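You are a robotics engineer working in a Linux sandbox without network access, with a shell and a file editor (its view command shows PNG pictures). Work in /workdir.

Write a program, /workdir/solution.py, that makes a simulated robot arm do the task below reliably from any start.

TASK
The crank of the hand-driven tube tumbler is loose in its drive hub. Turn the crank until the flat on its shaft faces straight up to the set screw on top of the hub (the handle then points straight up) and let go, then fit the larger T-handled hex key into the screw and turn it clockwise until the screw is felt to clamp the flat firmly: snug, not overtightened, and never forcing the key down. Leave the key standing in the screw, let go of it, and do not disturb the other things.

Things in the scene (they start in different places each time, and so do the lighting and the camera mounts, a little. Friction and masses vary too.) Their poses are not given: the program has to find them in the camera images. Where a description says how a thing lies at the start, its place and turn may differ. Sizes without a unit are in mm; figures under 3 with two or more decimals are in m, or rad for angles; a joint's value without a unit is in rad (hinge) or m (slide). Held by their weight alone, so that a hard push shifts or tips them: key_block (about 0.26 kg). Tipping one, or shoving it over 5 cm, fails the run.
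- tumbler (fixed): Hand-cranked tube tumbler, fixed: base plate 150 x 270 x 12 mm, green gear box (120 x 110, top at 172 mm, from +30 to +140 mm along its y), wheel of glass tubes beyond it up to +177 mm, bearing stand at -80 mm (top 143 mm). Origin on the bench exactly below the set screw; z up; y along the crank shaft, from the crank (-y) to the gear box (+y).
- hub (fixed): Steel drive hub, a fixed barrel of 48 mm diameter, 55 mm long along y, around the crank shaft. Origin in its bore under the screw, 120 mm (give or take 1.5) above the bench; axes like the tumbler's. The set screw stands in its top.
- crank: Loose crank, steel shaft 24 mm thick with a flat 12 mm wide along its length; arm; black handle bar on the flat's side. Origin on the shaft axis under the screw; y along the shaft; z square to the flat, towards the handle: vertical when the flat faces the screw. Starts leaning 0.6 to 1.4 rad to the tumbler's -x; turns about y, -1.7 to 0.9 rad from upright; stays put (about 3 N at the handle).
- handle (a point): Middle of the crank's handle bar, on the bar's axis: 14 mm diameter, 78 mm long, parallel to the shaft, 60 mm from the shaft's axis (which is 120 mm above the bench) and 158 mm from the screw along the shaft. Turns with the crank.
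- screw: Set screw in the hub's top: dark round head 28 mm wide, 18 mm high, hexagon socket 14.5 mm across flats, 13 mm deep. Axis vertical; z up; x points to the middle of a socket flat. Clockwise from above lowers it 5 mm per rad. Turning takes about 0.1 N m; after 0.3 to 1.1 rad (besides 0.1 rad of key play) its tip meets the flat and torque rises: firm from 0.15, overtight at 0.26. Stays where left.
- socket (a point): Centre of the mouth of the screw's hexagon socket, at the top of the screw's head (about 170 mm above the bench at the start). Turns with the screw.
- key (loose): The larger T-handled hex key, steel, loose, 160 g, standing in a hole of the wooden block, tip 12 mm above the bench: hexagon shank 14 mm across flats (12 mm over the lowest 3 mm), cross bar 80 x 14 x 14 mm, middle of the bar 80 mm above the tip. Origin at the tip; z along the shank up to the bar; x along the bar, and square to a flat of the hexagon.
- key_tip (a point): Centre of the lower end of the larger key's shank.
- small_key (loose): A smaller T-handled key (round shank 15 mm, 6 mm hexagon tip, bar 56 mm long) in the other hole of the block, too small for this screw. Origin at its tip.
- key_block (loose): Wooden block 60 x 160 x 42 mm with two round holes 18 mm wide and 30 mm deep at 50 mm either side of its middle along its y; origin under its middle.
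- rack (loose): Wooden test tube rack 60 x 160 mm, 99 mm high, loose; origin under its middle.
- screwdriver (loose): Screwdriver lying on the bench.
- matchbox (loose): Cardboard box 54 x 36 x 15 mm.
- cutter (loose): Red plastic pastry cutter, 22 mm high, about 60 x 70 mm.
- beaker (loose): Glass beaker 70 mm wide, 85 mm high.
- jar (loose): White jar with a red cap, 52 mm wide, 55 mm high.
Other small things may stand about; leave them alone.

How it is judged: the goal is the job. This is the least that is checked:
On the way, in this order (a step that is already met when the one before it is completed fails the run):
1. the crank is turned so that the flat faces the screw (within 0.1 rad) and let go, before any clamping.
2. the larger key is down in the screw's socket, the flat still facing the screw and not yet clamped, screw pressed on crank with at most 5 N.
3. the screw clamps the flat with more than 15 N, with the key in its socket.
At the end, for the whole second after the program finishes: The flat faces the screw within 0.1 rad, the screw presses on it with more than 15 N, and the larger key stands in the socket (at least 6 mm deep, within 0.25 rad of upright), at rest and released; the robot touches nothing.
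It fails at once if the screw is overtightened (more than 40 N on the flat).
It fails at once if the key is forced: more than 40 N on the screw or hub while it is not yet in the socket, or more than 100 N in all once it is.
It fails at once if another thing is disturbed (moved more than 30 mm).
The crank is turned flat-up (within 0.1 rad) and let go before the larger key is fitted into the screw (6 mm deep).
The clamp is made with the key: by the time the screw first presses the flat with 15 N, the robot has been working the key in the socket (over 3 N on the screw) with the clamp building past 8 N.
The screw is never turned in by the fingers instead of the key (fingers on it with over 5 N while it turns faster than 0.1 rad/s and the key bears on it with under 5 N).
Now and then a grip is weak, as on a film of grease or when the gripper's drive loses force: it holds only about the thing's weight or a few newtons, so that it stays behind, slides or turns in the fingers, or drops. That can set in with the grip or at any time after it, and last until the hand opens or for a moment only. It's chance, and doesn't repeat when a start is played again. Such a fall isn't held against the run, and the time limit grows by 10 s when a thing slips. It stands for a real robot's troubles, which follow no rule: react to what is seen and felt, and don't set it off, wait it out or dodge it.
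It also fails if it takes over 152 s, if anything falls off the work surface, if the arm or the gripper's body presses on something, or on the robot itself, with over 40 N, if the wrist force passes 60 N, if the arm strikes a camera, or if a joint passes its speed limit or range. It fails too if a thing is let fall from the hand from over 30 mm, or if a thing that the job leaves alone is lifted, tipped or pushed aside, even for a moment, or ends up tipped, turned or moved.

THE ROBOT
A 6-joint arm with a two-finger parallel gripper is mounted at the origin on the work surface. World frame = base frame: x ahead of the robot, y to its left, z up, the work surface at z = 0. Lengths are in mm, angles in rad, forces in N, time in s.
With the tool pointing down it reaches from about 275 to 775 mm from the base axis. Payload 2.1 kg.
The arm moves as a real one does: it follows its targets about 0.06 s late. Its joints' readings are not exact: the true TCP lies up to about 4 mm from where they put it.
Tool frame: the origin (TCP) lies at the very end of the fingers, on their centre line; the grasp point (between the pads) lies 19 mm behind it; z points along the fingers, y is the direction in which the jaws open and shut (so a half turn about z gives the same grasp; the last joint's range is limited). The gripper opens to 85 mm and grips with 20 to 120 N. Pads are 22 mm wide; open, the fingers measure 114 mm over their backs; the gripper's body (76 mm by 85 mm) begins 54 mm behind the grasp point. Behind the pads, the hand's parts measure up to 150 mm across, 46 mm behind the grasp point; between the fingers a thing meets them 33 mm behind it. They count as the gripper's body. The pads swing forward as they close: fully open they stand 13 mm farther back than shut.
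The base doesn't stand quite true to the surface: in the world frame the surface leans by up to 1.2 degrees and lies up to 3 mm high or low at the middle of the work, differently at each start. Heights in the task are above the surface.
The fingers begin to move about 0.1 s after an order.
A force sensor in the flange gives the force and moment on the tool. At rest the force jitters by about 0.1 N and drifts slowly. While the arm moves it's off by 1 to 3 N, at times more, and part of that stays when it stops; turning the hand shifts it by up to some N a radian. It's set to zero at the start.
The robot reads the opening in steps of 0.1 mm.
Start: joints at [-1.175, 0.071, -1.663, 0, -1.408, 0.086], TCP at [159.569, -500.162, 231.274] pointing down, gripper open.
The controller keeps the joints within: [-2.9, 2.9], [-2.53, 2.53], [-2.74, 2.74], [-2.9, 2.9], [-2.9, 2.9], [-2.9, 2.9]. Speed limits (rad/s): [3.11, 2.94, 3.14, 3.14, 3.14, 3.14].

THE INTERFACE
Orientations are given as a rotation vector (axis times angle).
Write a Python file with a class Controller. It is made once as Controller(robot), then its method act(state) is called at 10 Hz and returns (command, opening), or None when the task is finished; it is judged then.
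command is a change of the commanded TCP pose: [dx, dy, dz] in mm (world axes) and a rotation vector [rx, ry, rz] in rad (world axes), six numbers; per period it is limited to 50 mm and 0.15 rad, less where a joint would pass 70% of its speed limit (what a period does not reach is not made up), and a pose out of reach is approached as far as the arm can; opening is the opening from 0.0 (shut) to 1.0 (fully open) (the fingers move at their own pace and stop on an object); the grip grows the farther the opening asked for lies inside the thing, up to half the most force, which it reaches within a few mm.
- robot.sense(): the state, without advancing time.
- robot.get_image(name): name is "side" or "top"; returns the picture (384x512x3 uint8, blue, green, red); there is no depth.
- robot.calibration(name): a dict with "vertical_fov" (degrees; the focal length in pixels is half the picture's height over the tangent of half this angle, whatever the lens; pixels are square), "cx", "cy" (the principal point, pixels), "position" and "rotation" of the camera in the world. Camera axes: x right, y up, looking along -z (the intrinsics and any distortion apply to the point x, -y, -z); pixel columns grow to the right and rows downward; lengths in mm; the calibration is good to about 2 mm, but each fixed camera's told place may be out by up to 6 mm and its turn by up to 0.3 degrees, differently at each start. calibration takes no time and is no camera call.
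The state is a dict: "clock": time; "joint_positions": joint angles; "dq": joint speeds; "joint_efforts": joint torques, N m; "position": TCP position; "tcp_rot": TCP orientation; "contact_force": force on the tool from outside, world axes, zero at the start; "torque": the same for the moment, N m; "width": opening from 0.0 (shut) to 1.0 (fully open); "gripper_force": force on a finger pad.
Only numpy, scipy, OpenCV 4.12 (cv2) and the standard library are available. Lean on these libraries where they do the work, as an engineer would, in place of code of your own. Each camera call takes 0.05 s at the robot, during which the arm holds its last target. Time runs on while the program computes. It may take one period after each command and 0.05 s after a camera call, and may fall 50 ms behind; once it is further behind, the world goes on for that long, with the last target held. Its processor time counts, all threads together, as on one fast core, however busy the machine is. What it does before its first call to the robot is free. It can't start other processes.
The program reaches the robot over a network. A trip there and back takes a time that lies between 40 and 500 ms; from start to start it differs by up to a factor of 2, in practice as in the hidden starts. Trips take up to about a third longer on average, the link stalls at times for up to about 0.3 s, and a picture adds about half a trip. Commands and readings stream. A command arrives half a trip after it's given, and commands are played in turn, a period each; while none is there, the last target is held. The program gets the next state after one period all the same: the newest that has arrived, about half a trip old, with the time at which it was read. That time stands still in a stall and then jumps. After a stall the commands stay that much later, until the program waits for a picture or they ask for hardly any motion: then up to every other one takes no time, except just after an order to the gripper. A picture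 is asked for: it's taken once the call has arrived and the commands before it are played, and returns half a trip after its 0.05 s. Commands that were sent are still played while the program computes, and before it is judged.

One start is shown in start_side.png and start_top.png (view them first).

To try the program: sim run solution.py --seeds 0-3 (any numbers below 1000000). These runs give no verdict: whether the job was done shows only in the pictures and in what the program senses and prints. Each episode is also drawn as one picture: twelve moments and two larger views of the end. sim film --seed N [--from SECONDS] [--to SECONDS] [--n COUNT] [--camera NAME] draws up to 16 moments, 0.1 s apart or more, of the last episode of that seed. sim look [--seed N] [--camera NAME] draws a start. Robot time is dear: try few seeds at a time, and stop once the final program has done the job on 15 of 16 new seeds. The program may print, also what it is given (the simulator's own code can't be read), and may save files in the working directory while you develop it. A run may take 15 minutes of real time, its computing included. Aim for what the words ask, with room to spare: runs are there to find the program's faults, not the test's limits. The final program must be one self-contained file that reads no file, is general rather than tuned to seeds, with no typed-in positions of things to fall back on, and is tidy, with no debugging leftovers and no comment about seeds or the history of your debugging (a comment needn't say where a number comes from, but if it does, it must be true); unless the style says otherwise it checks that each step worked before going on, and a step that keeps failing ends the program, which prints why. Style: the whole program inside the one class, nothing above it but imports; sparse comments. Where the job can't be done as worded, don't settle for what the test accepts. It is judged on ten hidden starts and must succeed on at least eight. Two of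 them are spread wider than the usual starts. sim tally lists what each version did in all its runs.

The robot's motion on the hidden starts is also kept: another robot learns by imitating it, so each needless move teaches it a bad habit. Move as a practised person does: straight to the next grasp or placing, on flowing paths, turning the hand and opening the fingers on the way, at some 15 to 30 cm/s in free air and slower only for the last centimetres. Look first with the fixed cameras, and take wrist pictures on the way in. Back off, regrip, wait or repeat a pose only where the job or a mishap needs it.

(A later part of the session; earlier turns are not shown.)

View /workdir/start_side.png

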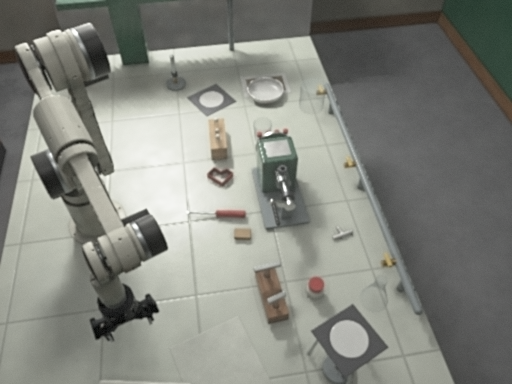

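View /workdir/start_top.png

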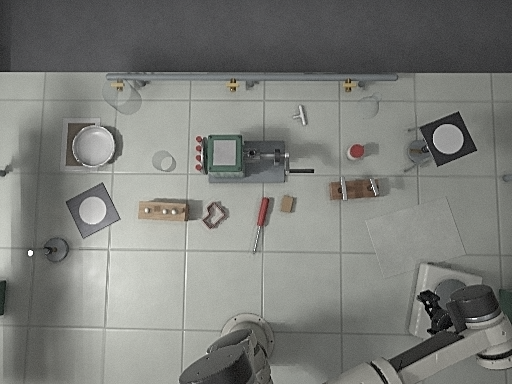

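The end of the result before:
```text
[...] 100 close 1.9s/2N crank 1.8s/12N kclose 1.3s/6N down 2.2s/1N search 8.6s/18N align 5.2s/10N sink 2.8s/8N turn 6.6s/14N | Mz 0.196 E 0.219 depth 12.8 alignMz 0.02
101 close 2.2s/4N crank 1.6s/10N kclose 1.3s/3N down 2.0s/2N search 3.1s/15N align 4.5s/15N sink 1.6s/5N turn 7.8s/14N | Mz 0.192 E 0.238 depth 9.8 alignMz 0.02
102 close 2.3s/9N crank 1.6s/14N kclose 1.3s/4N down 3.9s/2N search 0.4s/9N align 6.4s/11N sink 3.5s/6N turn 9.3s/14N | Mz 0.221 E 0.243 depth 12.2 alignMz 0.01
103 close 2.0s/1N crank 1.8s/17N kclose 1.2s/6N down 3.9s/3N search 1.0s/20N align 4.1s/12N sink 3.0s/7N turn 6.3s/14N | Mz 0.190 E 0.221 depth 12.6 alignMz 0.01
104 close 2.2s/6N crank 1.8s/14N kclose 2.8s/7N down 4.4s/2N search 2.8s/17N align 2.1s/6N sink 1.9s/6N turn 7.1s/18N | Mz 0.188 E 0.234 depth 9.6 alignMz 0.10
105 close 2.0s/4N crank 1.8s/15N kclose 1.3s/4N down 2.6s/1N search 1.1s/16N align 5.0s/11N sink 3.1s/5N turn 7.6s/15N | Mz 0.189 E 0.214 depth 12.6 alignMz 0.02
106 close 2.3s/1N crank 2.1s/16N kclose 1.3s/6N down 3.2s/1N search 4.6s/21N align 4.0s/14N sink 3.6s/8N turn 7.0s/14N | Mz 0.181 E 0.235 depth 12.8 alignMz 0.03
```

```bash
cd /workdir; python3 t7.py "[22,*range(100,107)]"; python3 pl.py 22 sink turn open;  python3 pl.py 100 kclose carry
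```

View /workdir/pics/p22.png

View /workdir/pics/p100.png

```text
22 [-1.3  3.2 -5.4] key [516. 362.] -0.39 screw [676. 119.] dz 1.9 w 12.7
100 [-0.8  1.7 -4.1] key [438. 254.] -0.01 screw [577. -67.] dz 1.5 w 12.8
101 [-1.4 -0.  -0.2] key [536. 238.] -0.39 screw [667. -91.] dz 2.8 w 12.7
102 [-0.9  0.7 -0.2] key [403. 293.] 0.57 screw [704.  20.] dz -0.6 w 12.9
103 [ 0.2  0.4 -2.4] key [ 459. -236.] 0.86 screw [471. 107.] dz -3.0 w 12.7
104 [1.1 0.7 0.6] key [459. 462.] 0.26 screw [697.  77.] dz -3.9 w 12.9
105 [-0.8  2.3  1.2] key [ 503. -434.] 0.38 screw [614.  50.] dz 0.6 w 13.0
106 [-2.2  2.6 -1.1] key [374. 317.] 0.49 screw [536. 108.] dz -1.1 w 13.1
```

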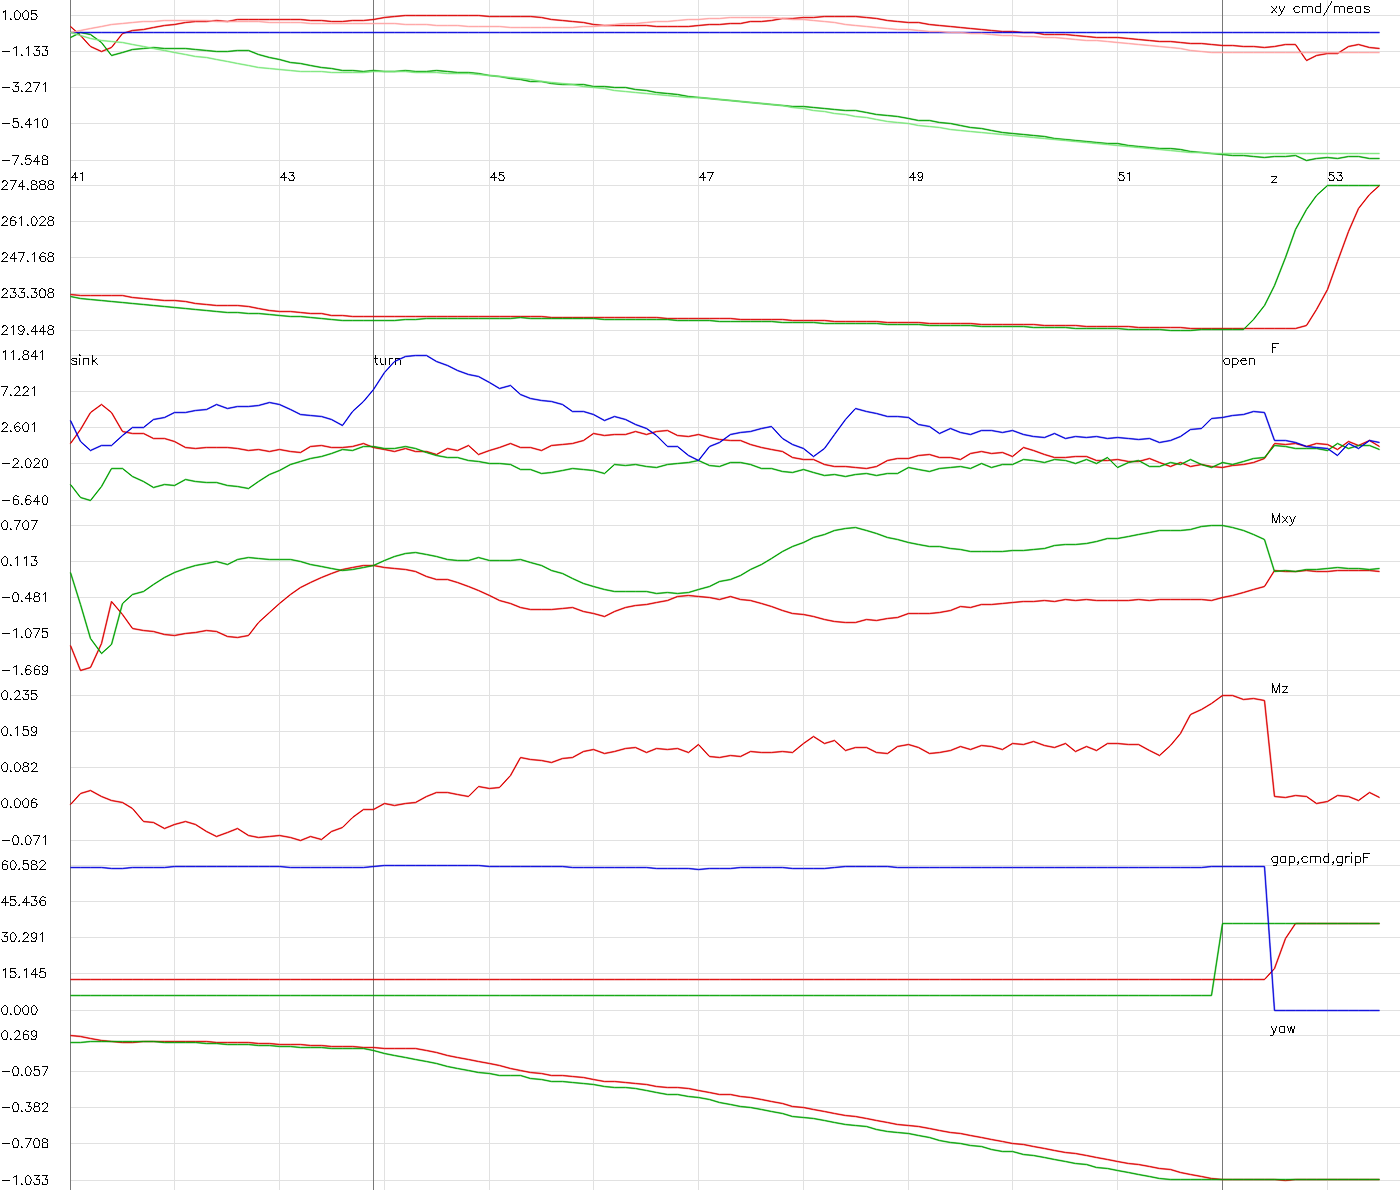

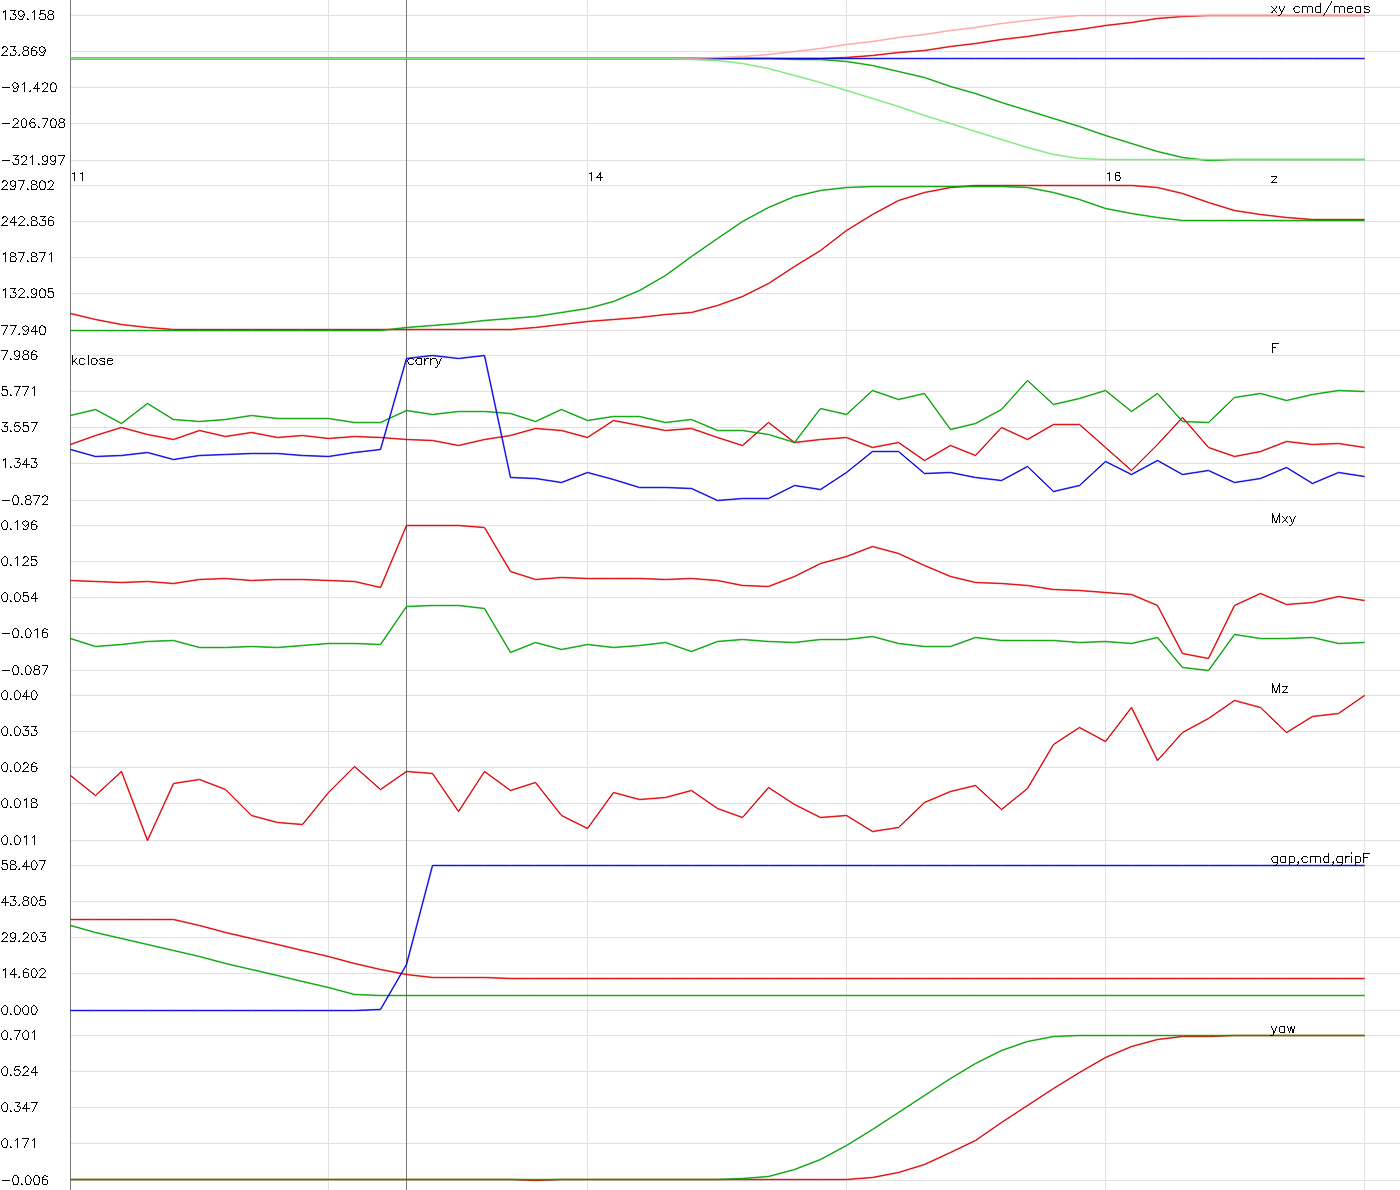

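```bash
cd /workdir; python3 - <<'E'
s=open('ctl.py').read()
def rep(a,b):
    global s
    assert s.count(a)==1,(a,s.count(a));s=s.replace(a,b)
rep('''come free of the key")
''','''come free of the key")
        lean = self.find_lean(self.look("top"))
        if lean is not None and abs(lean) > 0.1:
            raise RuntimeError("the crank has moved off upright")
        print("Done; the handle is", "hidden by the arm." if lean is None else f"{abs(lean):.2f} rad from upright.")
''')
rep('''print(f"Screw snug at {self.twist:.2f} N m.")''','''print(f"Screw snug after {start - self.hand_yaw:.2f} rad: torque rose from {running:.2f} to {torques[-1]:.2f} N m.")''')
rep("        self.key_in, self.stand, self.hole_depth =","        # The key goes from its stand through the air and the socket's mouth into the socket.\n        self.key_in, self.stand, self.hole_depth =")
rep("            if felt_upright if lean is None else abs(lean) < 0.06:\n","            upright = felt_upright if lean is None else abs(lean) < 0.06\n            if upright:\n")
rep("It leads the measured height by a fixed amount, so delays cannot raise the force.","It leads the measured one by a set amount, which bounds the force despite delays.")
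open('ctl.py','w').write(s)
E
python3 mk.py; cat solution.py
```

```bash
cd /workdir; sed -n '/# Moving/,/def across/p' solution.py
```

```text
import cv2
import numpy as np
from scipy import interpolate, ndimage, optimize
from scipy.spatial.transform import Rotation


class Controller:
    START_YAW = 0.7     # hand yaw on reaching the screw; leaves room to turn clockwise
    TIP = 66            # the held key's tip below the TCP
    FIRM = 55.5         # least pad force of a sound grip
    LEAD = 5            # screw travel per rad
    TILT = 0.05         # lets one edge of the key dip into the socket first

    class Mishap(Exception):
        """Trouble that a fresh grip on the key may cure."""

    def __init__(self, robot):
        self.robot = robot
        self.job = self.run()
        self.free, self.support = [], []
        self.zero = np.zeros((3, 6))
        self.sag = 0.0
        self.tilt = 0.0
        self.phase = 0.0
        self.holding = False
        self.slip_yaw = np.inf

    def act(self, state):
        self.sense(state)
        try:
            return next(self.job, None)
        except RuntimeError as why:
            print("Stopped:", why)
            return None

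    # The job

    def run(self):
        self.target, self.attitude = self.at, self.hand
        self.yaw, self.gap = self.hand_yaw, 85
        out_of_view = self.at
        lean = self.survey()
        for _ in range(3):
            felt_upright = yield from self.turn_crank(lean)
            yield from self.grasp_key()
            lean = self.find_lean(self.look("top"))
            upright = felt_upright if lean is None else abs(lean) < 0.06
            if upright:
                break
            print("The crank is not upright; turning it again.")
            yield from self.release()
            if lean is None:
                yield from self.travel(self.arch(out_of_view, 245))
                lean = self.survey()
        else:
            raise RuntimeError("the crank does not end up upright")

        for attempt in range(6):
            try:
                yield from self.confirm_grip()
                if self.key_in == "stand":
                    yield from self.carry_key()
                if self.key_in == "air":
                    yield from self.find_socket()
                if self.key_in == "mouth":
                    yield from self.seat_key()
                yield from self.sink_key()
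                yield from self.tighten()
                break
            except self.Mishap as why:
                if attempt == 5 or self.clock > 125:
                    raise RuntimeError(f"{why}, and fresh grips have not helped")
                print(f"Gripping the key again: {why}.")
                yield from self.recover()
        yield from self.let_go()

    def turn_crank(self, lean):
        def handle(angle):
            return self.screw_xy + self.rot(self.heading) @ [-60 * np.sin(angle), -160], 120 + 60 * np.cos(angle)

        def grip(angle):
            return self.place(*handle(angle)) - [0, 0, 18]

        self.gap = 20 + 7 * self.doubt(*handle(lean))
        yield from self.travel(self.arch(grip(lean), 230), self.heading - np.pi / 2)
        yield from self.close_on(*handle(lean), width=15, gap=13.3, touch=0.8, sigma=0.5)
        if not (yield from self.until(lambda: self.width < 14.8 and self.pinch > 1)):
            raise RuntimeError("the crank's handle is not between the fingers")
        for t in np.linspace(0, 1, int(8 + 10 * abs(lean)))[1:]:
            angle = lean * (1 - self.ease(t))
            rolled = 8.5 * max(lean - max(angle, 0.45), 0)  # the handle rolls along the pads
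            yield self.step(grip(angle) + [0, 0, rolled])
        yield from self.hold(3)
        still_held = self.width < 15.5 and self.pinch > 1
        yield from self.release()
        return still_held

    def grasp_key(self):
        doubt = self.doubt(self.key_xy, 98)
        self.gap = 24 + 6 * doubt
        grip = self.place(self.key_xy, 98) - [0, 0, 86 - self.TIP]
        yield from self.travel(self.arch(grip, 245), (self.key_yaw + 1.9) % np.pi - 1.9)
        if doubt > 2.8:
            yield from self.close_on(self.key_xy, 98, width=16, gap=6, touch=0.13, sigma=1.5)
        else:
            yield from self.shut()
        # The key goes from its stand through the air and the socket's mouth into the socket.
        self.key_in, self.stand, self.hole_depth = "stand", (self.target, self.yaw), 30

    def carry_key(self):
        self.mouth = self.place(self.screw_xy, 170) + [0, 0, self.TIP]
        rise = self.bench_row(self.screw_xy) - self.bench_row(self.key_xy)
        hover = self.mouth + [0, 0, 3 + 2 * np.sqrt(rise @ self.cov @ rise)]
        self.key_in = "air"
        path = self.arch(hover, 295 if self.target[2] < 200 else 270)
        yield from self.travel(path, self.START_YAW, self.TILT, gently=0.7 * self.hole_depth)
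        yield from self.arrive()

    def find_socket(self):
        """Sets the tip on the screw's head and spirals until it drops or is felt to be caught."""
        while self.force[2] < 2.5:
            if self.at[2] < self.mouth[2] - 25:
                raise RuntimeError("the key's tip does not meet the screw")
            if self.at[2] < self.mouth[2] - 7:
                self.tilt_towards(0)
            yield self.step([*self.target[:2], self.press(25)])
        centre, self.touch_level = self.target[:2], self.at[2]
        angle, pushes, sliding = 0.0, [0] * 12, True
        while self.at[2] > self.touch_level - 1.9 and np.percentile(pushes[-12:], 30) < 0.8:
            radius = min(0.3 + angle, max(1.2 + 0.12 * angle, 0.4 + 0.17 * angle))
            if radius > 10 or len(pushes) > 400:
                raise self.Mishap("the socket was not found")
            way = centre + radius * self.rot(angle)[:, 0] - self.target[:2]
            if np.linalg.norm(way) < 1.5:
                angle += min(1.0 / radius, 0.6)
            way /= max(np.linalg.norm(way) / 1.5, 1)
            yield self.step([*(self.target[:2] + way), self.press(6 if self.resting else 12)])
            if self.force[2] < 1 and angle > 6:
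                centre, angle = self.at[:2] + self.side_force() / 3, 0.0  # the tip dipped here
            sideways = np.linalg.norm(self.side_force())
            pushes.append(sideways - 0.3 * max(self.force[2], 3))
            sliding = sliding and self.force[2] > 2 and sideways < 1.6
            if sliding and self.at[2] < self.touch_level - 1.3:
                raise self.Mishap("the key slides up between the fingers")
        self.phase = angle
        self.middle = self.at[:2] + self.side_force() / 3
        self.key_in = "mouth"

    def seat_key(self):
        """Turns and wiggles the key until its hexagon drops in."""
        start, caught_at, way = self.yaw, None, -1
        for _ in range(220):
            if self.at[2] < self.touch_level - 5:
                break
            if caught_at is None:
                if self.twist > 0.055:
                    caught_at = self.hand_yaw
                way = 1 if self.yaw < start - 1.25 else -1 if self.yaw > start else way
                self.yaw += 0.016 * way * self.resting
                if abs(self.yaw - start) > 0.25:
                    self.tilt_towards(-way * self.TILT)
            elif self.twist < -0.05:
                break  # held both ways within the play, so it had gone straight in
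            elif self.hand_yaw > caught_at + 0.22:
                caught_at = None
            else:
                self.yaw += 0.008 * self.resting
            yield self.orbit(1.8, 6 if self.resting else 14)
        else:
            self.key_in = "air"
            raise self.Mishap("the key does not drop into the socket")
        self.key_in = "socket"

    def sink_key(self):
        for _ in range(90):
            depth = self.touch_level - self.at[2]
            if self.tilt == 0 and self.force[2] > 6 and abs(self.twist) < 0.04:
                break
            self.tilt_towards(0)
            self.yaw += np.clip(0.06 * self.twist, -0.005, 0.005)
            yield self.orbit(0, 24 if depth < 10 else 16)
        else:
            raise self.Mishap("the key does not reach the bottom of the socket")

    def tighten(self):
        start, history = self.yaw, []
        for _ in range(300):
            # Pushing on so steep a thread drives it too.
            history.append((self.hand_yaw, self.twist + self.force[2] * self.LEAD / 1000))
            yaws, torques = np.transpose(history)
            earlier = torques[(np.abs(yaws - self.hand_yaw - 0.25) < 0.13) & (torques > 0.05)]
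            running = np.clip(np.median(earlier), 0.075, 0.125) if len(earlier) > 3 else 0.1
            if torques[-2:].mean() > running + 0.105:
                break
            if self.hand_yaw < start - 0.35 and np.median(torques[-8:]) < 0.055:
                self.key_in = "air"
                raise self.Mishap("the key does not drive the screw")
            if self.yaw < start - 1.7:
                raise RuntimeError("the screw does not tighten")
            # Never ask for more turn than the clamp could take, however late the readings are.
            ahead = min((running + 0.13 - torques[-1]) / 1.4, 0.035 if self.hand_yaw > self.slip_yaw - 0.1 else 0.1)
            self.yaw = np.clip(self.hand_yaw - ahead, self.yaw - 0.02, self.yaw)
            yield self.orbit(0, 1 + 10 * self.LEAD * ahead)
        else:
            raise RuntimeError("the screw does not tighten")
        if start - self.hand_yaw < 0.15 and self.slip_yaw == np.inf:
            raise RuntimeError("the key jams instead of turning the screw")
        print(f"Screw snug after {start - self.hand_yaw:.2f} rad: torque rose from {running:.2f} to {torques[-1]:.2f} N m.")

    def let_go(self):
        yield from self.release()
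        yield from self.travel([self.target + [0, 0, 55]])
        clear = yield from self.until(lambda: abs(self.at[2] - self.target[2]) < 2 and self.width > 30)
        if not clear or np.linalg.norm(self.side_force()) > 2:
            raise RuntimeError("the hand did not come free of the key")
        lean = self.find_lean(self.look("top"))
        if lean is not None and abs(lean) > 0.1:
            raise RuntimeError("the crank has moved off upright")
        print("Done; the handle is", "hidden by the arm." if lean is None else f"{abs(lean):.2f} rad from upright.")

    # Recovery

    def recover(self):
        """Brings the key to rest where it stands by itself, opens the hand and grips afresh."""
        self.holding = False
        if self.key_in == "air":
            yield from self.set_down()
            self.key_in = "stand"
        else:
            if self.key_in == "socket":
                self.slip_yaw, self.yaw = self.yaw, self.hand_yaw + 0.02
            else:
                self.key_in = "air"
            for _ in range(10 if self.tilt else 1):
                self.tilt_towards(0)
                yield self.step([*self.middle, self.target[2]])
            yield from self.release(24)
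        yield from self.shut()
        yield from self.until(lambda: self.width > 17, 8)

    def set_down(self):
        """Leaves the key in its hole if it is still there, else stands it on the block or the gear box."""
        grip, yaw = self.stand
        lifted = np.linalg.norm(self.target - grip)
        over_stand = np.linalg.norm(self.at[:2] - grip[:2]) < 5
        if lifted > min(12, self.hole_depth + 4):
            if over_stand:
                yield from self.arrive()
            if lifted < self.hole_depth - 4:
                yield from self.lower_key(grip[2] + 12)
            elif self.width > 9:
                flats = [self.place(xy, z) + [0, 0, self.TIP] for xy, z in ((self.block_xy, 42), (self.lid_xy, 172))]
                flat = min(flats, key=lambda p: np.linalg.norm(p[:2] - self.target[:2]))
                yield from self.travel(self.arch(flat + [0, 0, 22], max(self.target[2], flat[2] + 34)))
                yield from self.arrive()
                yield from self.lower_key(flat[2] - 8)
                if self.width > 9:
                    grip, yaw = self.stand = flat, self.yaw
                    self.hole_depth = 0
        if self.width > 9:
            yield from self.release(24)
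            yield from self.travel([grip])
        elif over_stand:
            yield from self.release()
            yield from self.travel(self.arch(grip, self.target[2]), yaw)
        else:
            raise RuntimeError("the key has fallen from the hand")

    def lower_key(self, lowest):
        while self.force[2] < 1.5 and self.at[2] > lowest and self.width > 9:
            yield self.step([*self.target[:2], self.press(35)])

    # The hand

    def close_on(self, xy, z, width, gap, touch, sigma):
        """Closes slowly; the first finger to touch tells where the thing really is, and the hand follows."""
        jaws = self.rot(self.yaw)[:, 1]
        offset = self.target - self.place(xy, z)
        opened, rested, felt = self.gap, 0, None
        for _ in range(45):
            if self.gap == gap and felt is not None:
                break
            self.gap = max(self.gap - 1.3, gap)
            yield self.step(self.target + np.clip(self.place(xy, z) + offset - self.target, -1.5, 1.5))
            push = self.side_force(0.2) @ jaws
            if rested < 3:
                self.free.append(self.reading)
                rested += self.width < opened - 0.5
                self.tare(2)
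            elif felt is None and (abs(push) > touch or self.width < width):
                felt = self.at[:2] @ jaws + np.sign(push) * max(self.width - width, 0) / 2 + push / 12
                self.learn([jaws @ self.place_rows(xy, z)[:2]], [felt - xy @ jaws], [sigma])

    def shut(self):
        while self.gap > 6:
            self.gap = max(self.gap - 2.5, 6)
            yield self.step()

    def confirm_grip(self):
        for _ in range(4):
            yield from self.until(lambda: self.width < 16.3)
            closed = self.clock
            yield from self.until(lambda: self.pinch > self.FIRM or self.clock > closed + 0.5)
            if self.width < 9:
                raise RuntimeError("the key is not between the fingers")
            if self.pinch > self.FIRM:
                self.holding = True
                return
            print("The grip is weak; gripping again.")
            yield from self.release(24)
            yield from self.shut()
            yield from self.until(lambda: self.width > 17, 8)
        raise RuntimeError("the grip on the key stays weak")

    def release(self, gap=36):
        self.holding, self.gap = False, gap
        yield from self.hold(3)

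    # Feeling

    def sense(self, state):
        self.clock = state["clock"]
        self.hand = Rotation.from_rotvec(state["tcp_rot"])
        x, _, z = self.hand.as_matrix().T
        self.hand_yaw = np.arctan2(x[1], x[0])
        self.at = state["position"] + self.swing(self.hand)
        self.width, self.pinch = 85 * state["width"], state["gripper_force"]
        self.reading = np.r_[1, x[:2], state["contact_force"], state["torque"]]
< truncated lines 329-357 >
....target, self.attitude = target, attitude
        return command, self.gap / 85

    def tilt_towards(self, tilt):
        self.tilt = np.clip(tilt, self.tilt - 0.005, self.tilt + 0.005)

    def hold(self, periods):
        for _ in range(periods):
            yield self.step()

    def until(self, done, limit=20):
        for _ in range(limit):
            if done():
                return True
            yield self.step()
        return done()

    @staticmethod
    def ease(t):
        return t * t * (3 - 2 * t)

    def arch(self, goal, height):
        """A path up, across and down to the goal, with its corners well rounded."""
        across = np.r_[goal[:2] - self.target[:2], 0]
        span = np.linalg.norm(across) + 1e-6
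        bends = []
        for end, sign in ((self.target, 1), (goal, -1)):
            corner = np.r_[end[:2], height]
            run = min(span / 2, max(0.6 * (height - end[2]), 70))
            controls = np.array([0.6 * end + 0.4 * corner, corner, corner + sign * run * across / span])
            bends.append(interpolate.BPoly(controls[:, None], [0, 1])(np.linspace(0, 1, 20))[::sign])
        return np.vstack([*bends, goal])

    def travel(self, points, yaw=None, tilt=0.0, gently=0):
        points = np.vstack([self.target, points])
        legs = np.r_[0, np.cumsum(np.linalg.norm(np.diff(points, axis=0), axis=1) + 1e-6)]
        s = np.linspace(0, legs[-1], 300)
        path = interpolate.interp1d(legs, points, axis=0)(s)
        level = np.r_[0, np.cumsum(np.linalg.norm(np.diff(path[:, :2], axis=0), axis=1) + 1e-3)]
        change = [0 if yaw is None else yaw - self.yaw, tilt - self.tilt]
        turns = [self.yaw, self.tilt] + np.outer(self.ease(level / level[-1]), change)
        speed = np.clip(35 + 4 * np.minimum(s - gently, s[-1] - s), 35, 280)
        times = np.r_[0, np.cumsum(np.maximum(np.diff(s) / speed[1:], np.abs(np.diff(turns, axis=0)).max(1) / 1.05))]
        poses = interpolate.interp1d(times, np.c_[path, turns], axis=0)
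        for *target, self.yaw, self.tilt in poses(np.linspace(0, times[-1], int(times[-1] * 10) + 2)[1:]):
            yield self.step(target)
            if np.linalg.norm(self.at - points[0]) > 40 and (self.holding or self.width > 30):
                self.free.append(self.reading)

    def arrive(self):
        goal = self.target
        for _ in range(3):
            if (yield from self.until(lambda: np.linalg.norm(self.at - goal) < 1.5)):
                break
            self.target, self.attitude = self.at, self.hand
            yield from self.travel([goal], tilt=self.tilt)
        else:
            raise RuntimeError("the arm does not reach its target")
        for _ in range(3):
            yield self.step()
            self.free.append(self.reading)
        self.tare(3)
        self.sag = np.clip(self.at[2] - self.target[2], -0.4, 0.4)

    def press(self, force):
        """Next target height. It leads the measured one by a set amount, which bounds the force despite delays."""
        surface = self.at[2] - self.sag + self.force[2] / 40
        relief = 0.03 * max(self.force[2] - force, 0)
        return self.target[2] + np.clip(0.6 * (surface - force / 10 - self.target[2]), -0.5, relief)

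    def orbit(self, radius, force):
        """Presses down while circling a middle that gives way to sideways force."""
        self.phase += 0.7
        self.middle = self.middle + np.clip(0.03 * self.side_force(), -0.3, 0.3)
        return self.step([*(self.middle + radius * self.rot(self.phase)[:, 0]), self.press(force)])

    # Seeing

    @staticmethod
    def rot(a):
        return np.array([[np.cos(a), -np.sin(a)], [np.sin(a), np.cos(a)]])

    @staticmethod
    def grid(xs, ys):
        return np.stack(np.meshgrid(xs, ys, indexing="ij"), -1).astype(float)

    def look(self, name):
        """Takes a picture; returns a function giving its colours at places xy and height z."""
        cal = self.robot.calibration(name)
        image = cv2.GaussianBlur(self.robot.get_image(name).astype(np.float32), (0, 0), 0.6)
        self.sense(self.robot.sense())
        turn = Rotation.from_rotvec(cal["rotation"]).as_matrix()
        focal = image.shape[0] / 2 / np.tan(np.radians(cal["vertical_fov"]) / 2)

        def view(xy, z):
            q = xy @ turn[:2] + np.multiply.outer(z, turn[2]) - cal["position"] @ turn
            u = cal["cx"] - focal * q[..., 0] / q[..., 2]
            v = cal["cy"] + focal * q[..., 1] / q[..., 2]
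            maps = [m.reshape(len(m), -1).astype(np.float32) for m in (u, v)]
            return cv2.remap(image, *maps, cv2.INTER_CUBIC, borderMode=cv2.BORDER_REPLICATE).reshape(u.shape + (3,))

        view.eye = np.array(cal["position"])
        return view

    @staticmethod
    def green(c):
        return np.clip((c[..., 1] - c[..., 2]) / (c.mean(-1) + 10) / 0.2, 0, 1)

    @staticmethod
    def brown(c):
        red, yellow = c[..., 2] - c[..., 1], c[..., 1] - c[..., 0]
        return np.clip(np.minimum(red, 2 * yellow) / (c.mean(-1) + 10) / 0.3, 0, 1)

    def match(self, tint, places, yaws, inner, outer):
        """Best (contrast, centre, yaw) of a rectangle that has more of the tint than its border."""
        cell = places[1, 0, 0] - places[0, 0, 0]
        reach = np.ceil(np.hypot(*outer) / cell)
        span = np.arange(-reach, reach + 1) * cell
        found = []
        for yaw in yaws:
            q = np.abs(self.grid(span, span) @ self.rot(yaw))
            core = (q < inner).all(-1)
            border = (q < outer).all(-1) & ~core
            score = cv2.filter2D(tint, -1, core / core.sum() - border / border.sum())
            _, best, _, (col, row) = cv2.minMaxLoc(score)
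            found.append((best, places[row, col], yaw))
        return max(found, key=lambda f: f[0])

    def across(self, view, centre, yaw, half, z):
        """Colours just outside and just inside the sides (+x, -x, +y, -y) of level rectangles."""
        t, one = np.linspace(-0.94, 0.94, 20), np.ones(20)
        rim = np.stack([[one, -one, t, t], [t, t, one, -one]], -1) * half
        out = np.array([[2, 0], [-2, 0], [0, 2], [0, -2]])[:, None]
        return [view(q @ self.rot(yaw).T + centre[..., None, None, :], z) for q in (rim + out, rim - out)]

    def outline(self, view, centre, yaw, half, z):
        outside, inside = self.across(view, centre, yaw, half, z)
        return np.sqrt(np.linalg.norm(outside - inside, axis=-1) + 3).mean(-1)

    @staticmethod
    def refine(score, start, steps):
        start, steps = np.array(start, float), np.array(steps, float)
        simplex = np.vstack([np.zeros(len(start)), np.eye(len(start))])
        fit = optimize.minimize(lambda p: -score(start + p * steps), simplex[0], method="Nelder-Mead",
                                options=dict(initial_simplex=simplex, xatol=0.03, fatol=1))
        return start + fit.x * steps

    def find_base(self, top):
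        """Where the robot's base appears, going by its bolt holes; None if they cannot be made out."""
        shifts = self.grid(np.arange(-16, 16, 0.5), np.arange(-16, 16, 0.5))
        ring = [6.5 * self.rot(a)[0] for a in np.arange(8) * np.pi / 4]
        depths = []
        for angle in np.radians([30, -30, -90]):
            hole = shifts + 82 * self.rot(angle)[:, 0]
            around = np.min([top(hole + r, 4).mean(-1) for r in ring], 0)
            depths.append(np.clip(1 - top(hole, 4).mean(-1) / (around + 1), 0, 1))
        best = np.unravel_index(np.sqrt(depths).sum(0).argmax(), shifts.shape[:2])
        return shifts[best] if np.median(depths, 0)[best] > 0.1 else None

    def find_tumbler(self, top, side):
        """The plate on the gear box as each camera sees it, and the tumbler's yaw."""
        places = self.grid(np.arange(250, 950, 4), np.arange(-550, 550, 4))
        score, centre, yaw = self.match(-self.green(top(places, 172)), places,
                                        np.arange(-0.75, 0.8, 0.125), (40, 35), (58, 53))
        if score < 0.15:
            raise RuntimeError("the tumbler is not in the picture")

        def plate(view, centre, yaw):
            return np.log(self.outline(view, centre, yaw, (39.5, 34.6), 176)).sum(-1)

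        p = self.refine(lambda p: plate(top, p[:2], p[2]), [*centre, yaw], [2, 2, 0.05])
        nearby = p[:2] + self.grid(np.arange(-21, 22, 3), np.arange(-27, 28, 3)).reshape(-1, 2)
        seen = self.refine(lambda c: plate(side, c, p[2]), nearby[plate(side, nearby, p[2]).argmax()], [2, 2])
        return p[:2], seen, p[2]

    def find_lean(self, top):
        """The crank's lean towards the tumbler's -x; None if the handle is out of sight."""
        def darkness(lean):
            centre = self.screw_xy + self.rot(self.heading) @ [-60 * np.sin(lean), -158]
            colours = self.across(top, centre, self.heading, (7, 36), 120 + 60 * np.cos(lean))
            outside, inside = np.log(np.mean(colours, -1).clip(0) + 40)
            return (outside - inside)[:2]

        leans = np.arange(-0.9, 1.6, 0.01)
        edges = np.array([darkness(lean) for lean in leans])
        best = ndimage.gaussian_filter1d(edges.mean((1, 2)), 2).argmax()
        return leans[best] if np.percentile(edges[best], 30, axis=1).min() > 0.08 else None

    def block_edges(self, view, centre, yaw):
        towards = (view.eye[:2] - centre.reshape(-1, 2).mean(0)) @ self.rot(yaw)
        heights = np.where(np.repeat(towards, 2) * [1, -1, 1, -1] > [30, 30, 80, 80], 2.0, 41.0)[:, None]
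        outside, inside = map(self.brown, self.across(view, centre, yaw, (30, 80), heights))
        return (inside - outside).mean(-1) @ [1500, 1500, 750, 750]

    def bar_edges(self, view, centre, yaw, length):
        outside, inside = self.across(view, centre, yaw, (length / 2, 6), 98)
        step = inside[..., 0] - outside[..., 0]
        edge = np.sqrt(np.maximum(step, -0.4 * step) + 3) * (1 - self.brown(inside))
        sides = edge.mean(-1)
        return 20 * sides[..., :2].sum(-1) + 2 * length * np.sqrt(sides[..., 2:].prod(-1))

    def keys_score(self, view, centre, yaw, turns, lengths):
        return self.block_edges(view, centre, yaw) + sum(
            self.bar_edges(view, centre + self.rot(yaw) @ [0, hole], turn, length)
            for hole, turn, length in zip((-50, 50), turns, lengths))

    def wooden_things(self, top):
        """For the two likeliest places: the evidence of keys there, and the pose of block and bars."""
        places = self.grid(np.arange(150, 800, 4), np.arange(-600, 600, 4))
        tint = self.brown(top(places, 42))
        for _ in range(2):
            contrast, centre, yaw = self.match(tint, places, np.arange(-1.57, 1.57, 0.1), (30, 80), (45, 95))
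            tint[(np.abs((places - centre) @ self.rot(yaw)) < (45, 100)).all(-1)] = 0
            *centre, yaw = self.refine(lambda p: self.block_edges(top, p[:2], p[2]), [*centre, yaw], [3, 3, 0.05])
            along = self.rot(yaw)[:, 1]
            centres = centre + np.outer(np.arange(-36, 37, 2), along)
            turns = yaw + np.arange(-1.2, 1.21, 0.08)
            bars = np.array([[self.bar_edges(top, centres + hole * along, a, 56) for a in turns] for hole in (-50, 50)])
            best = (bars.max(1).sum(0) + self.block_edges(top, centres, yaw)).argmax()
            bars = bars[..., best]
            yield contrast * bars.max(1).min(), [*centres[best], yaw, *turns[bars.argmax(1)]]

    def find_key(self, top, side):
        """The block's middle, the longer bar's middle as each camera sees it, and that bar's yaw."""
        evidence, start = max(self.wooden_things(top))
        if evidence < 90:
            raise RuntimeError("the key block is not in the picture")
        shifts = self.grid(np.arange(-18, 19, 3), np.arange(-27, 28, 3)).reshape(-1, 2)
        fits = []
        for k, lengths in enumerate(((80, 56), (56, 80))):
            def score(view, centre, p):
                return self.keys_score(view, centre, p[2], p[3:], lengths)
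            p = self.refine(lambda p: score(top, p[:2], p), start, [2, 2, 0.02, 0.06, 0.06])
            seen = self.refine(lambda c: score(side, c, p), p[:2] + shifts[score(side, p[:2] + shifts, p).argmax()], [2, 2])
            hole = self.rot(p[2]) @ [0, 100 * k - 50]
            fits.append((score(top, p[:2], p) + score(side, seen, p), p[:2], p[:2] + hole, seen + hole, p[3 + k]))
        return max(fits, key=lambda f: f[0])[1:]

    # Errors estimated: top camera's place and turn, side camera's, bench height and lean, arm offset.

    def bench_row(self, xy):
        return np.r_[np.zeros(12), 1, xy[0] - 520, xy[1], np.zeros(3)]

    def shift_rows(self, camera, xy, z, on_bench=True):
        """How the errors shift the apparent place of a point."""
        ray = np.r_[xy, z] - self.eyes[camera]
        rows = np.zeros((3, 18))
        rows[:, 6 * camera:6 * camera + 6] = np.c_[np.eye(3), np.cross(np.eye(3), ray).T]
        rows[2] += on_bench * self.bench_row(xy)
        return np.c_[np.eye(2), -ray[:2] / ray[2]] @ rows

    def place_rows(self, xy, z):
        rows = np.vstack([-self.shift_rows(0, xy, z), self.bench_row(xy)])
        rows[:, 15:] = np.eye(3)
        return rows

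    def place(self, xy, z):
        """Arm coordinates of a point seen at xy by the top camera, z above the bench."""
        return np.r_[xy, z] + self.place_rows(xy, z) @ self.errors

    def doubt(self, xy, z):
        rows = self.place_rows(xy, z)[:2]
        return np.sqrt(np.diag(rows @ self.cov @ rows.T).max())

    def learn(self, rows, values, sigma, outlier=np.inf):
        rows = np.array(rows)
        miss = values - rows @ self.errors
        spread = rows @ self.cov @ rows.T + np.diag(np.square(sigma))
        if miss @ np.linalg.solve(spread, miss) < outlier:
            gain = self.cov @ rows.T @ np.linalg.inv(spread)
            self.errors = self.errors + gain @ miss
            self.cov = self.cov - gain @ rows @ self.cov

    def survey(self):
        top, side = self.look("top"), self.look("side")
        self.eyes = top.eye, side.eye
        self.errors = np.zeros(18)
        self.cov = np.diag(np.square(([3.3] * 3 + [0.0022] * 3) * 2 + [1.7, 0.01, 0.01] + [1.5] * 3))
        base = self.find_base(top)
        if base is not None:
            self.learn(self.shift_rows(0, [50, -20], 4, on_bench=False), base, [0.8, 0.6], outlier=16)
        plate, plate_side, self.heading = self.find_tumbler(top, side)
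        self.block_xy, self.key_xy, key_side, self.key_yaw = self.find_key(top, side)
        for xy, seen, z in ((self.key_xy, key_side, 98), (plate, plate_side, 176)):
            self.learn(self.shift_rows(1, xy, z) - self.shift_rows(0, xy, z), seen - xy, [1.2, 2.5], outlier=16)
        self.lid_xy = plate + self.rot(self.heading) @ [0, -20]
        self.screw_xy = plate + self.rot(self.heading) @ [0, -85]
        lean = self.find_lean(top)
        if lean is None:
            raise RuntimeError("the crank's handle is not in the picture")
        return min(lean, 1.42)
```

```text
    # Moving. Targets are TCP places for an upright hand; a tilt pivots about the key's tip.

    def swing(self, attitude):
        return attitude.apply([0, 0, self.TIP]) + [0, 0, self.TIP]

    def step(self, target=None):
        if self.holding and self.pinch < self.FIRM:
            raise self.Mishap("the grip has weakened")
        target = self.target if target is None else np.array(target, float)
        attitude = Rotation.from_euler("xzx", [np.pi, self.yaw, self.tilt])
        shift = target - self.swing(attitude) - self.target + self.swing(self.attitude)
        command = np.r_[shift, (attitude * self.attitude.inv()).as_rotvec()]
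        self.target, self.attitude = target, attitude
        return command, self.gap / 85

    def tilt_towards(self, tilt):
        self.tilt = np.clip(tilt, self.tilt - 0.005, self.tilt + 0.005)

    def hold(self, periods):
        for _ in range(periods):
            yield self.step()

    def until(self, done, limit=20):
        for _ in range(limit):
            if done():
                return True
            yield self.step()
        return done()

    @staticmethod
    def ease(t):
        return t * t * (3 - 2 * t)

    def arch(self, goal, height):
        """A path up, across and down to the goal, with its corners well rounded."""
        across = np.r_[goal[:2] - self.target[:2], 0]
        span = np.linalg.norm(across) + 1e-6
        bends = []
        for end, sign in ((self.target, 1), (goal, -1)):
            corner = np.r_[end[:2], height]
            run = min(span / 2, max(0.6 * (height - end[2]), 70))
            controls = np.array([0.6 * end + 0.4 * corner, corner, corner + sign * run * across / span])
            bends.append(interpolate.BPoly(controls[:, None], [0, 1])(np.linspace(0, 1, 20))[::sign])
        return np.vstack([*bends, goal])

    def travel(self, points, yaw=None, tilt=0.0, gently=0):
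        points = np.vstack([self.target, points])
        legs = np.r_[0, np.cumsum(np.linalg.norm(np.diff(points, axis=0), axis=1) + 1e-6)]
        s = np.linspace(0, legs[-1], 300)
        path = interpolate.interp1d(legs, points, axis=0)(s)
        level = np.r_[0, np.cumsum(np.linalg.norm(np.diff(path[:, :2], axis=0), axis=1) + 1e-3)]
        change = [0 if yaw is None else yaw - self.yaw, tilt - self.tilt]
        turns = [self.yaw, self.tilt] + np.outer(self.ease(level / level[-1]), change)
        speed = np.clip(35 + 4 * np.minimum(s - gently, s[-1] - s), 35, 280)
        times = np.r_[0, np.cumsum(np.maximum(np.diff(s) / speed[1:], np.abs(np.diff(turns, axis=0)).max(1) / 1.05))]
        poses = interpolate.interp1d(times, np.c_[path, turns], axis=0)
        for *target, self.yaw, self.tilt in poses(np.linspace(0, times[-1], int(times[-1] * 10) + 2)[1:]):
            yield self.step(target)
            if np.linalg.norm(self.at - points[0]) > 40 and (self.holding or self.width > 30):
                self.free.append(self.reading)

    def arrive(self):
        goal = self.target
        for _ in range(3):
            if (yield from self.until(lambda: np.linalg.norm(self.at - goal) < 1.5)):
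                break
            self.target, self.attitude = self.at, self.hand
            yield from self.travel([goal], tilt=self.tilt)
        else:
            raise RuntimeError("the arm does not reach its target")
        for _ in range(3):
            yield self.step()
            self.free.append(self.reading)
        self.tare(3)
        self.sag = np.clip(self.at[2] - self.target[2], -0.4, 0.4)

    def press(self, force):
        """Next target height. It leads the measured one by a set amount, which bounds the force despite delays."""
        surface = self.at[2] - self.sag + self.force[2] / 40
        relief = 0.03 * max(self.force[2] - force, 0)
        return self.target[2] + np.clip(0.6 * (surface - force / 10 - self.target[2]), -0.5, relief)

    def orbit(self, radius, force):
        """Presses down while circling a middle that gives way to sideways force."""
        self.phase += 0.7
        self.middle = self.middle + np.clip(0.03 * self.side_force(), -0.3, 0.3)
        return self.step([*(self.middle + radius * self.rot(self.phase)[:, 0]), self.press(force)])

    # Seeing

    @staticmethod
    def rot(a):
        return np.array([[np.cos(a), -np.sin(a)], [np.sin(a), np.cos(a)]])

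    @staticmethod
    def grid(xs, ys):
        return np.stack(np.meshgrid(xs, ys, indexing="ij"), -1).astype(float)

    def look(self, name):
        """Takes a picture; returns a function giving its colours at places xy and height z."""
        cal = self.robot.calibration(name)
        image = cv2.GaussianBlur(self.robot.get_image(name).astype(np.float32), (0, 0), 0.6)
        self.sense(self.robot.sense())
        turn = Rotation.from_rotvec(cal["rotation"]).as_matrix()
        focal = image.shape[0] / 2 / np.tan(np.radians(cal["vertical_fov"]) / 2)

        def view(xy, z):
            q = xy @ turn[:2] + np.multiply.outer(z, turn[2]) - cal["position"] @ turn
            u = cal["cx"] - focal * q[..., 0] / q[..., 2]
            v = cal["cy"] + focal * q[..., 1] / q[..., 2]
            maps = [m.reshape(len(m), -1).astype(np.float32) for m in (u, v)]
            return cv2.remap(image, *maps, cv2.INTER_CUBIC, borderMode=cv2.BORDER_REPLICATE).reshape(u.shape + (3,))

        view.eye = np.array(cal["position"])
        return view

    @staticmethod
    def green(c):
        return np.clip((c[..., 1] - c[..., 2]) / (c.mean(-1) + 10) / 0.2, 0, 1)

    @staticmethod
    def brown(c):
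        red, yellow = c[..., 2] - c[..., 1], c[..., 1] - c[..., 0]
        return np.clip(np.minimum(red, 2 * yellow) / (c.mean(-1) + 10) / 0.3, 0, 1)

    def match(self, tint, places, yaws, inner, outer):
        """Best (contrast, centre, yaw) of a rectangle that has more of the tint than its border."""
        cell = places[1, 0, 0] - places[0, 0, 0]
        reach = np.ceil(np.hypot(*outer) / cell)
        span = np.arange(-reach, reach + 1) * cell
        found = []
        for yaw in yaws:
            q = np.abs(self.grid(span, span) @ self.rot(yaw))
            core = (q < inner).all(-1)
            border = (q < outer).all(-1) & ~core
            score = cv2.filter2D(tint, -1, core / core.sum() - border / border.sum())
            _, best, _, (col, row) = cv2.minMaxLoc(score)
            found.append((best, places[row, col], yaw))
        return max(found, key=lambda f: f[0])

    def across(self, view, centre, yaw, half, z):
```

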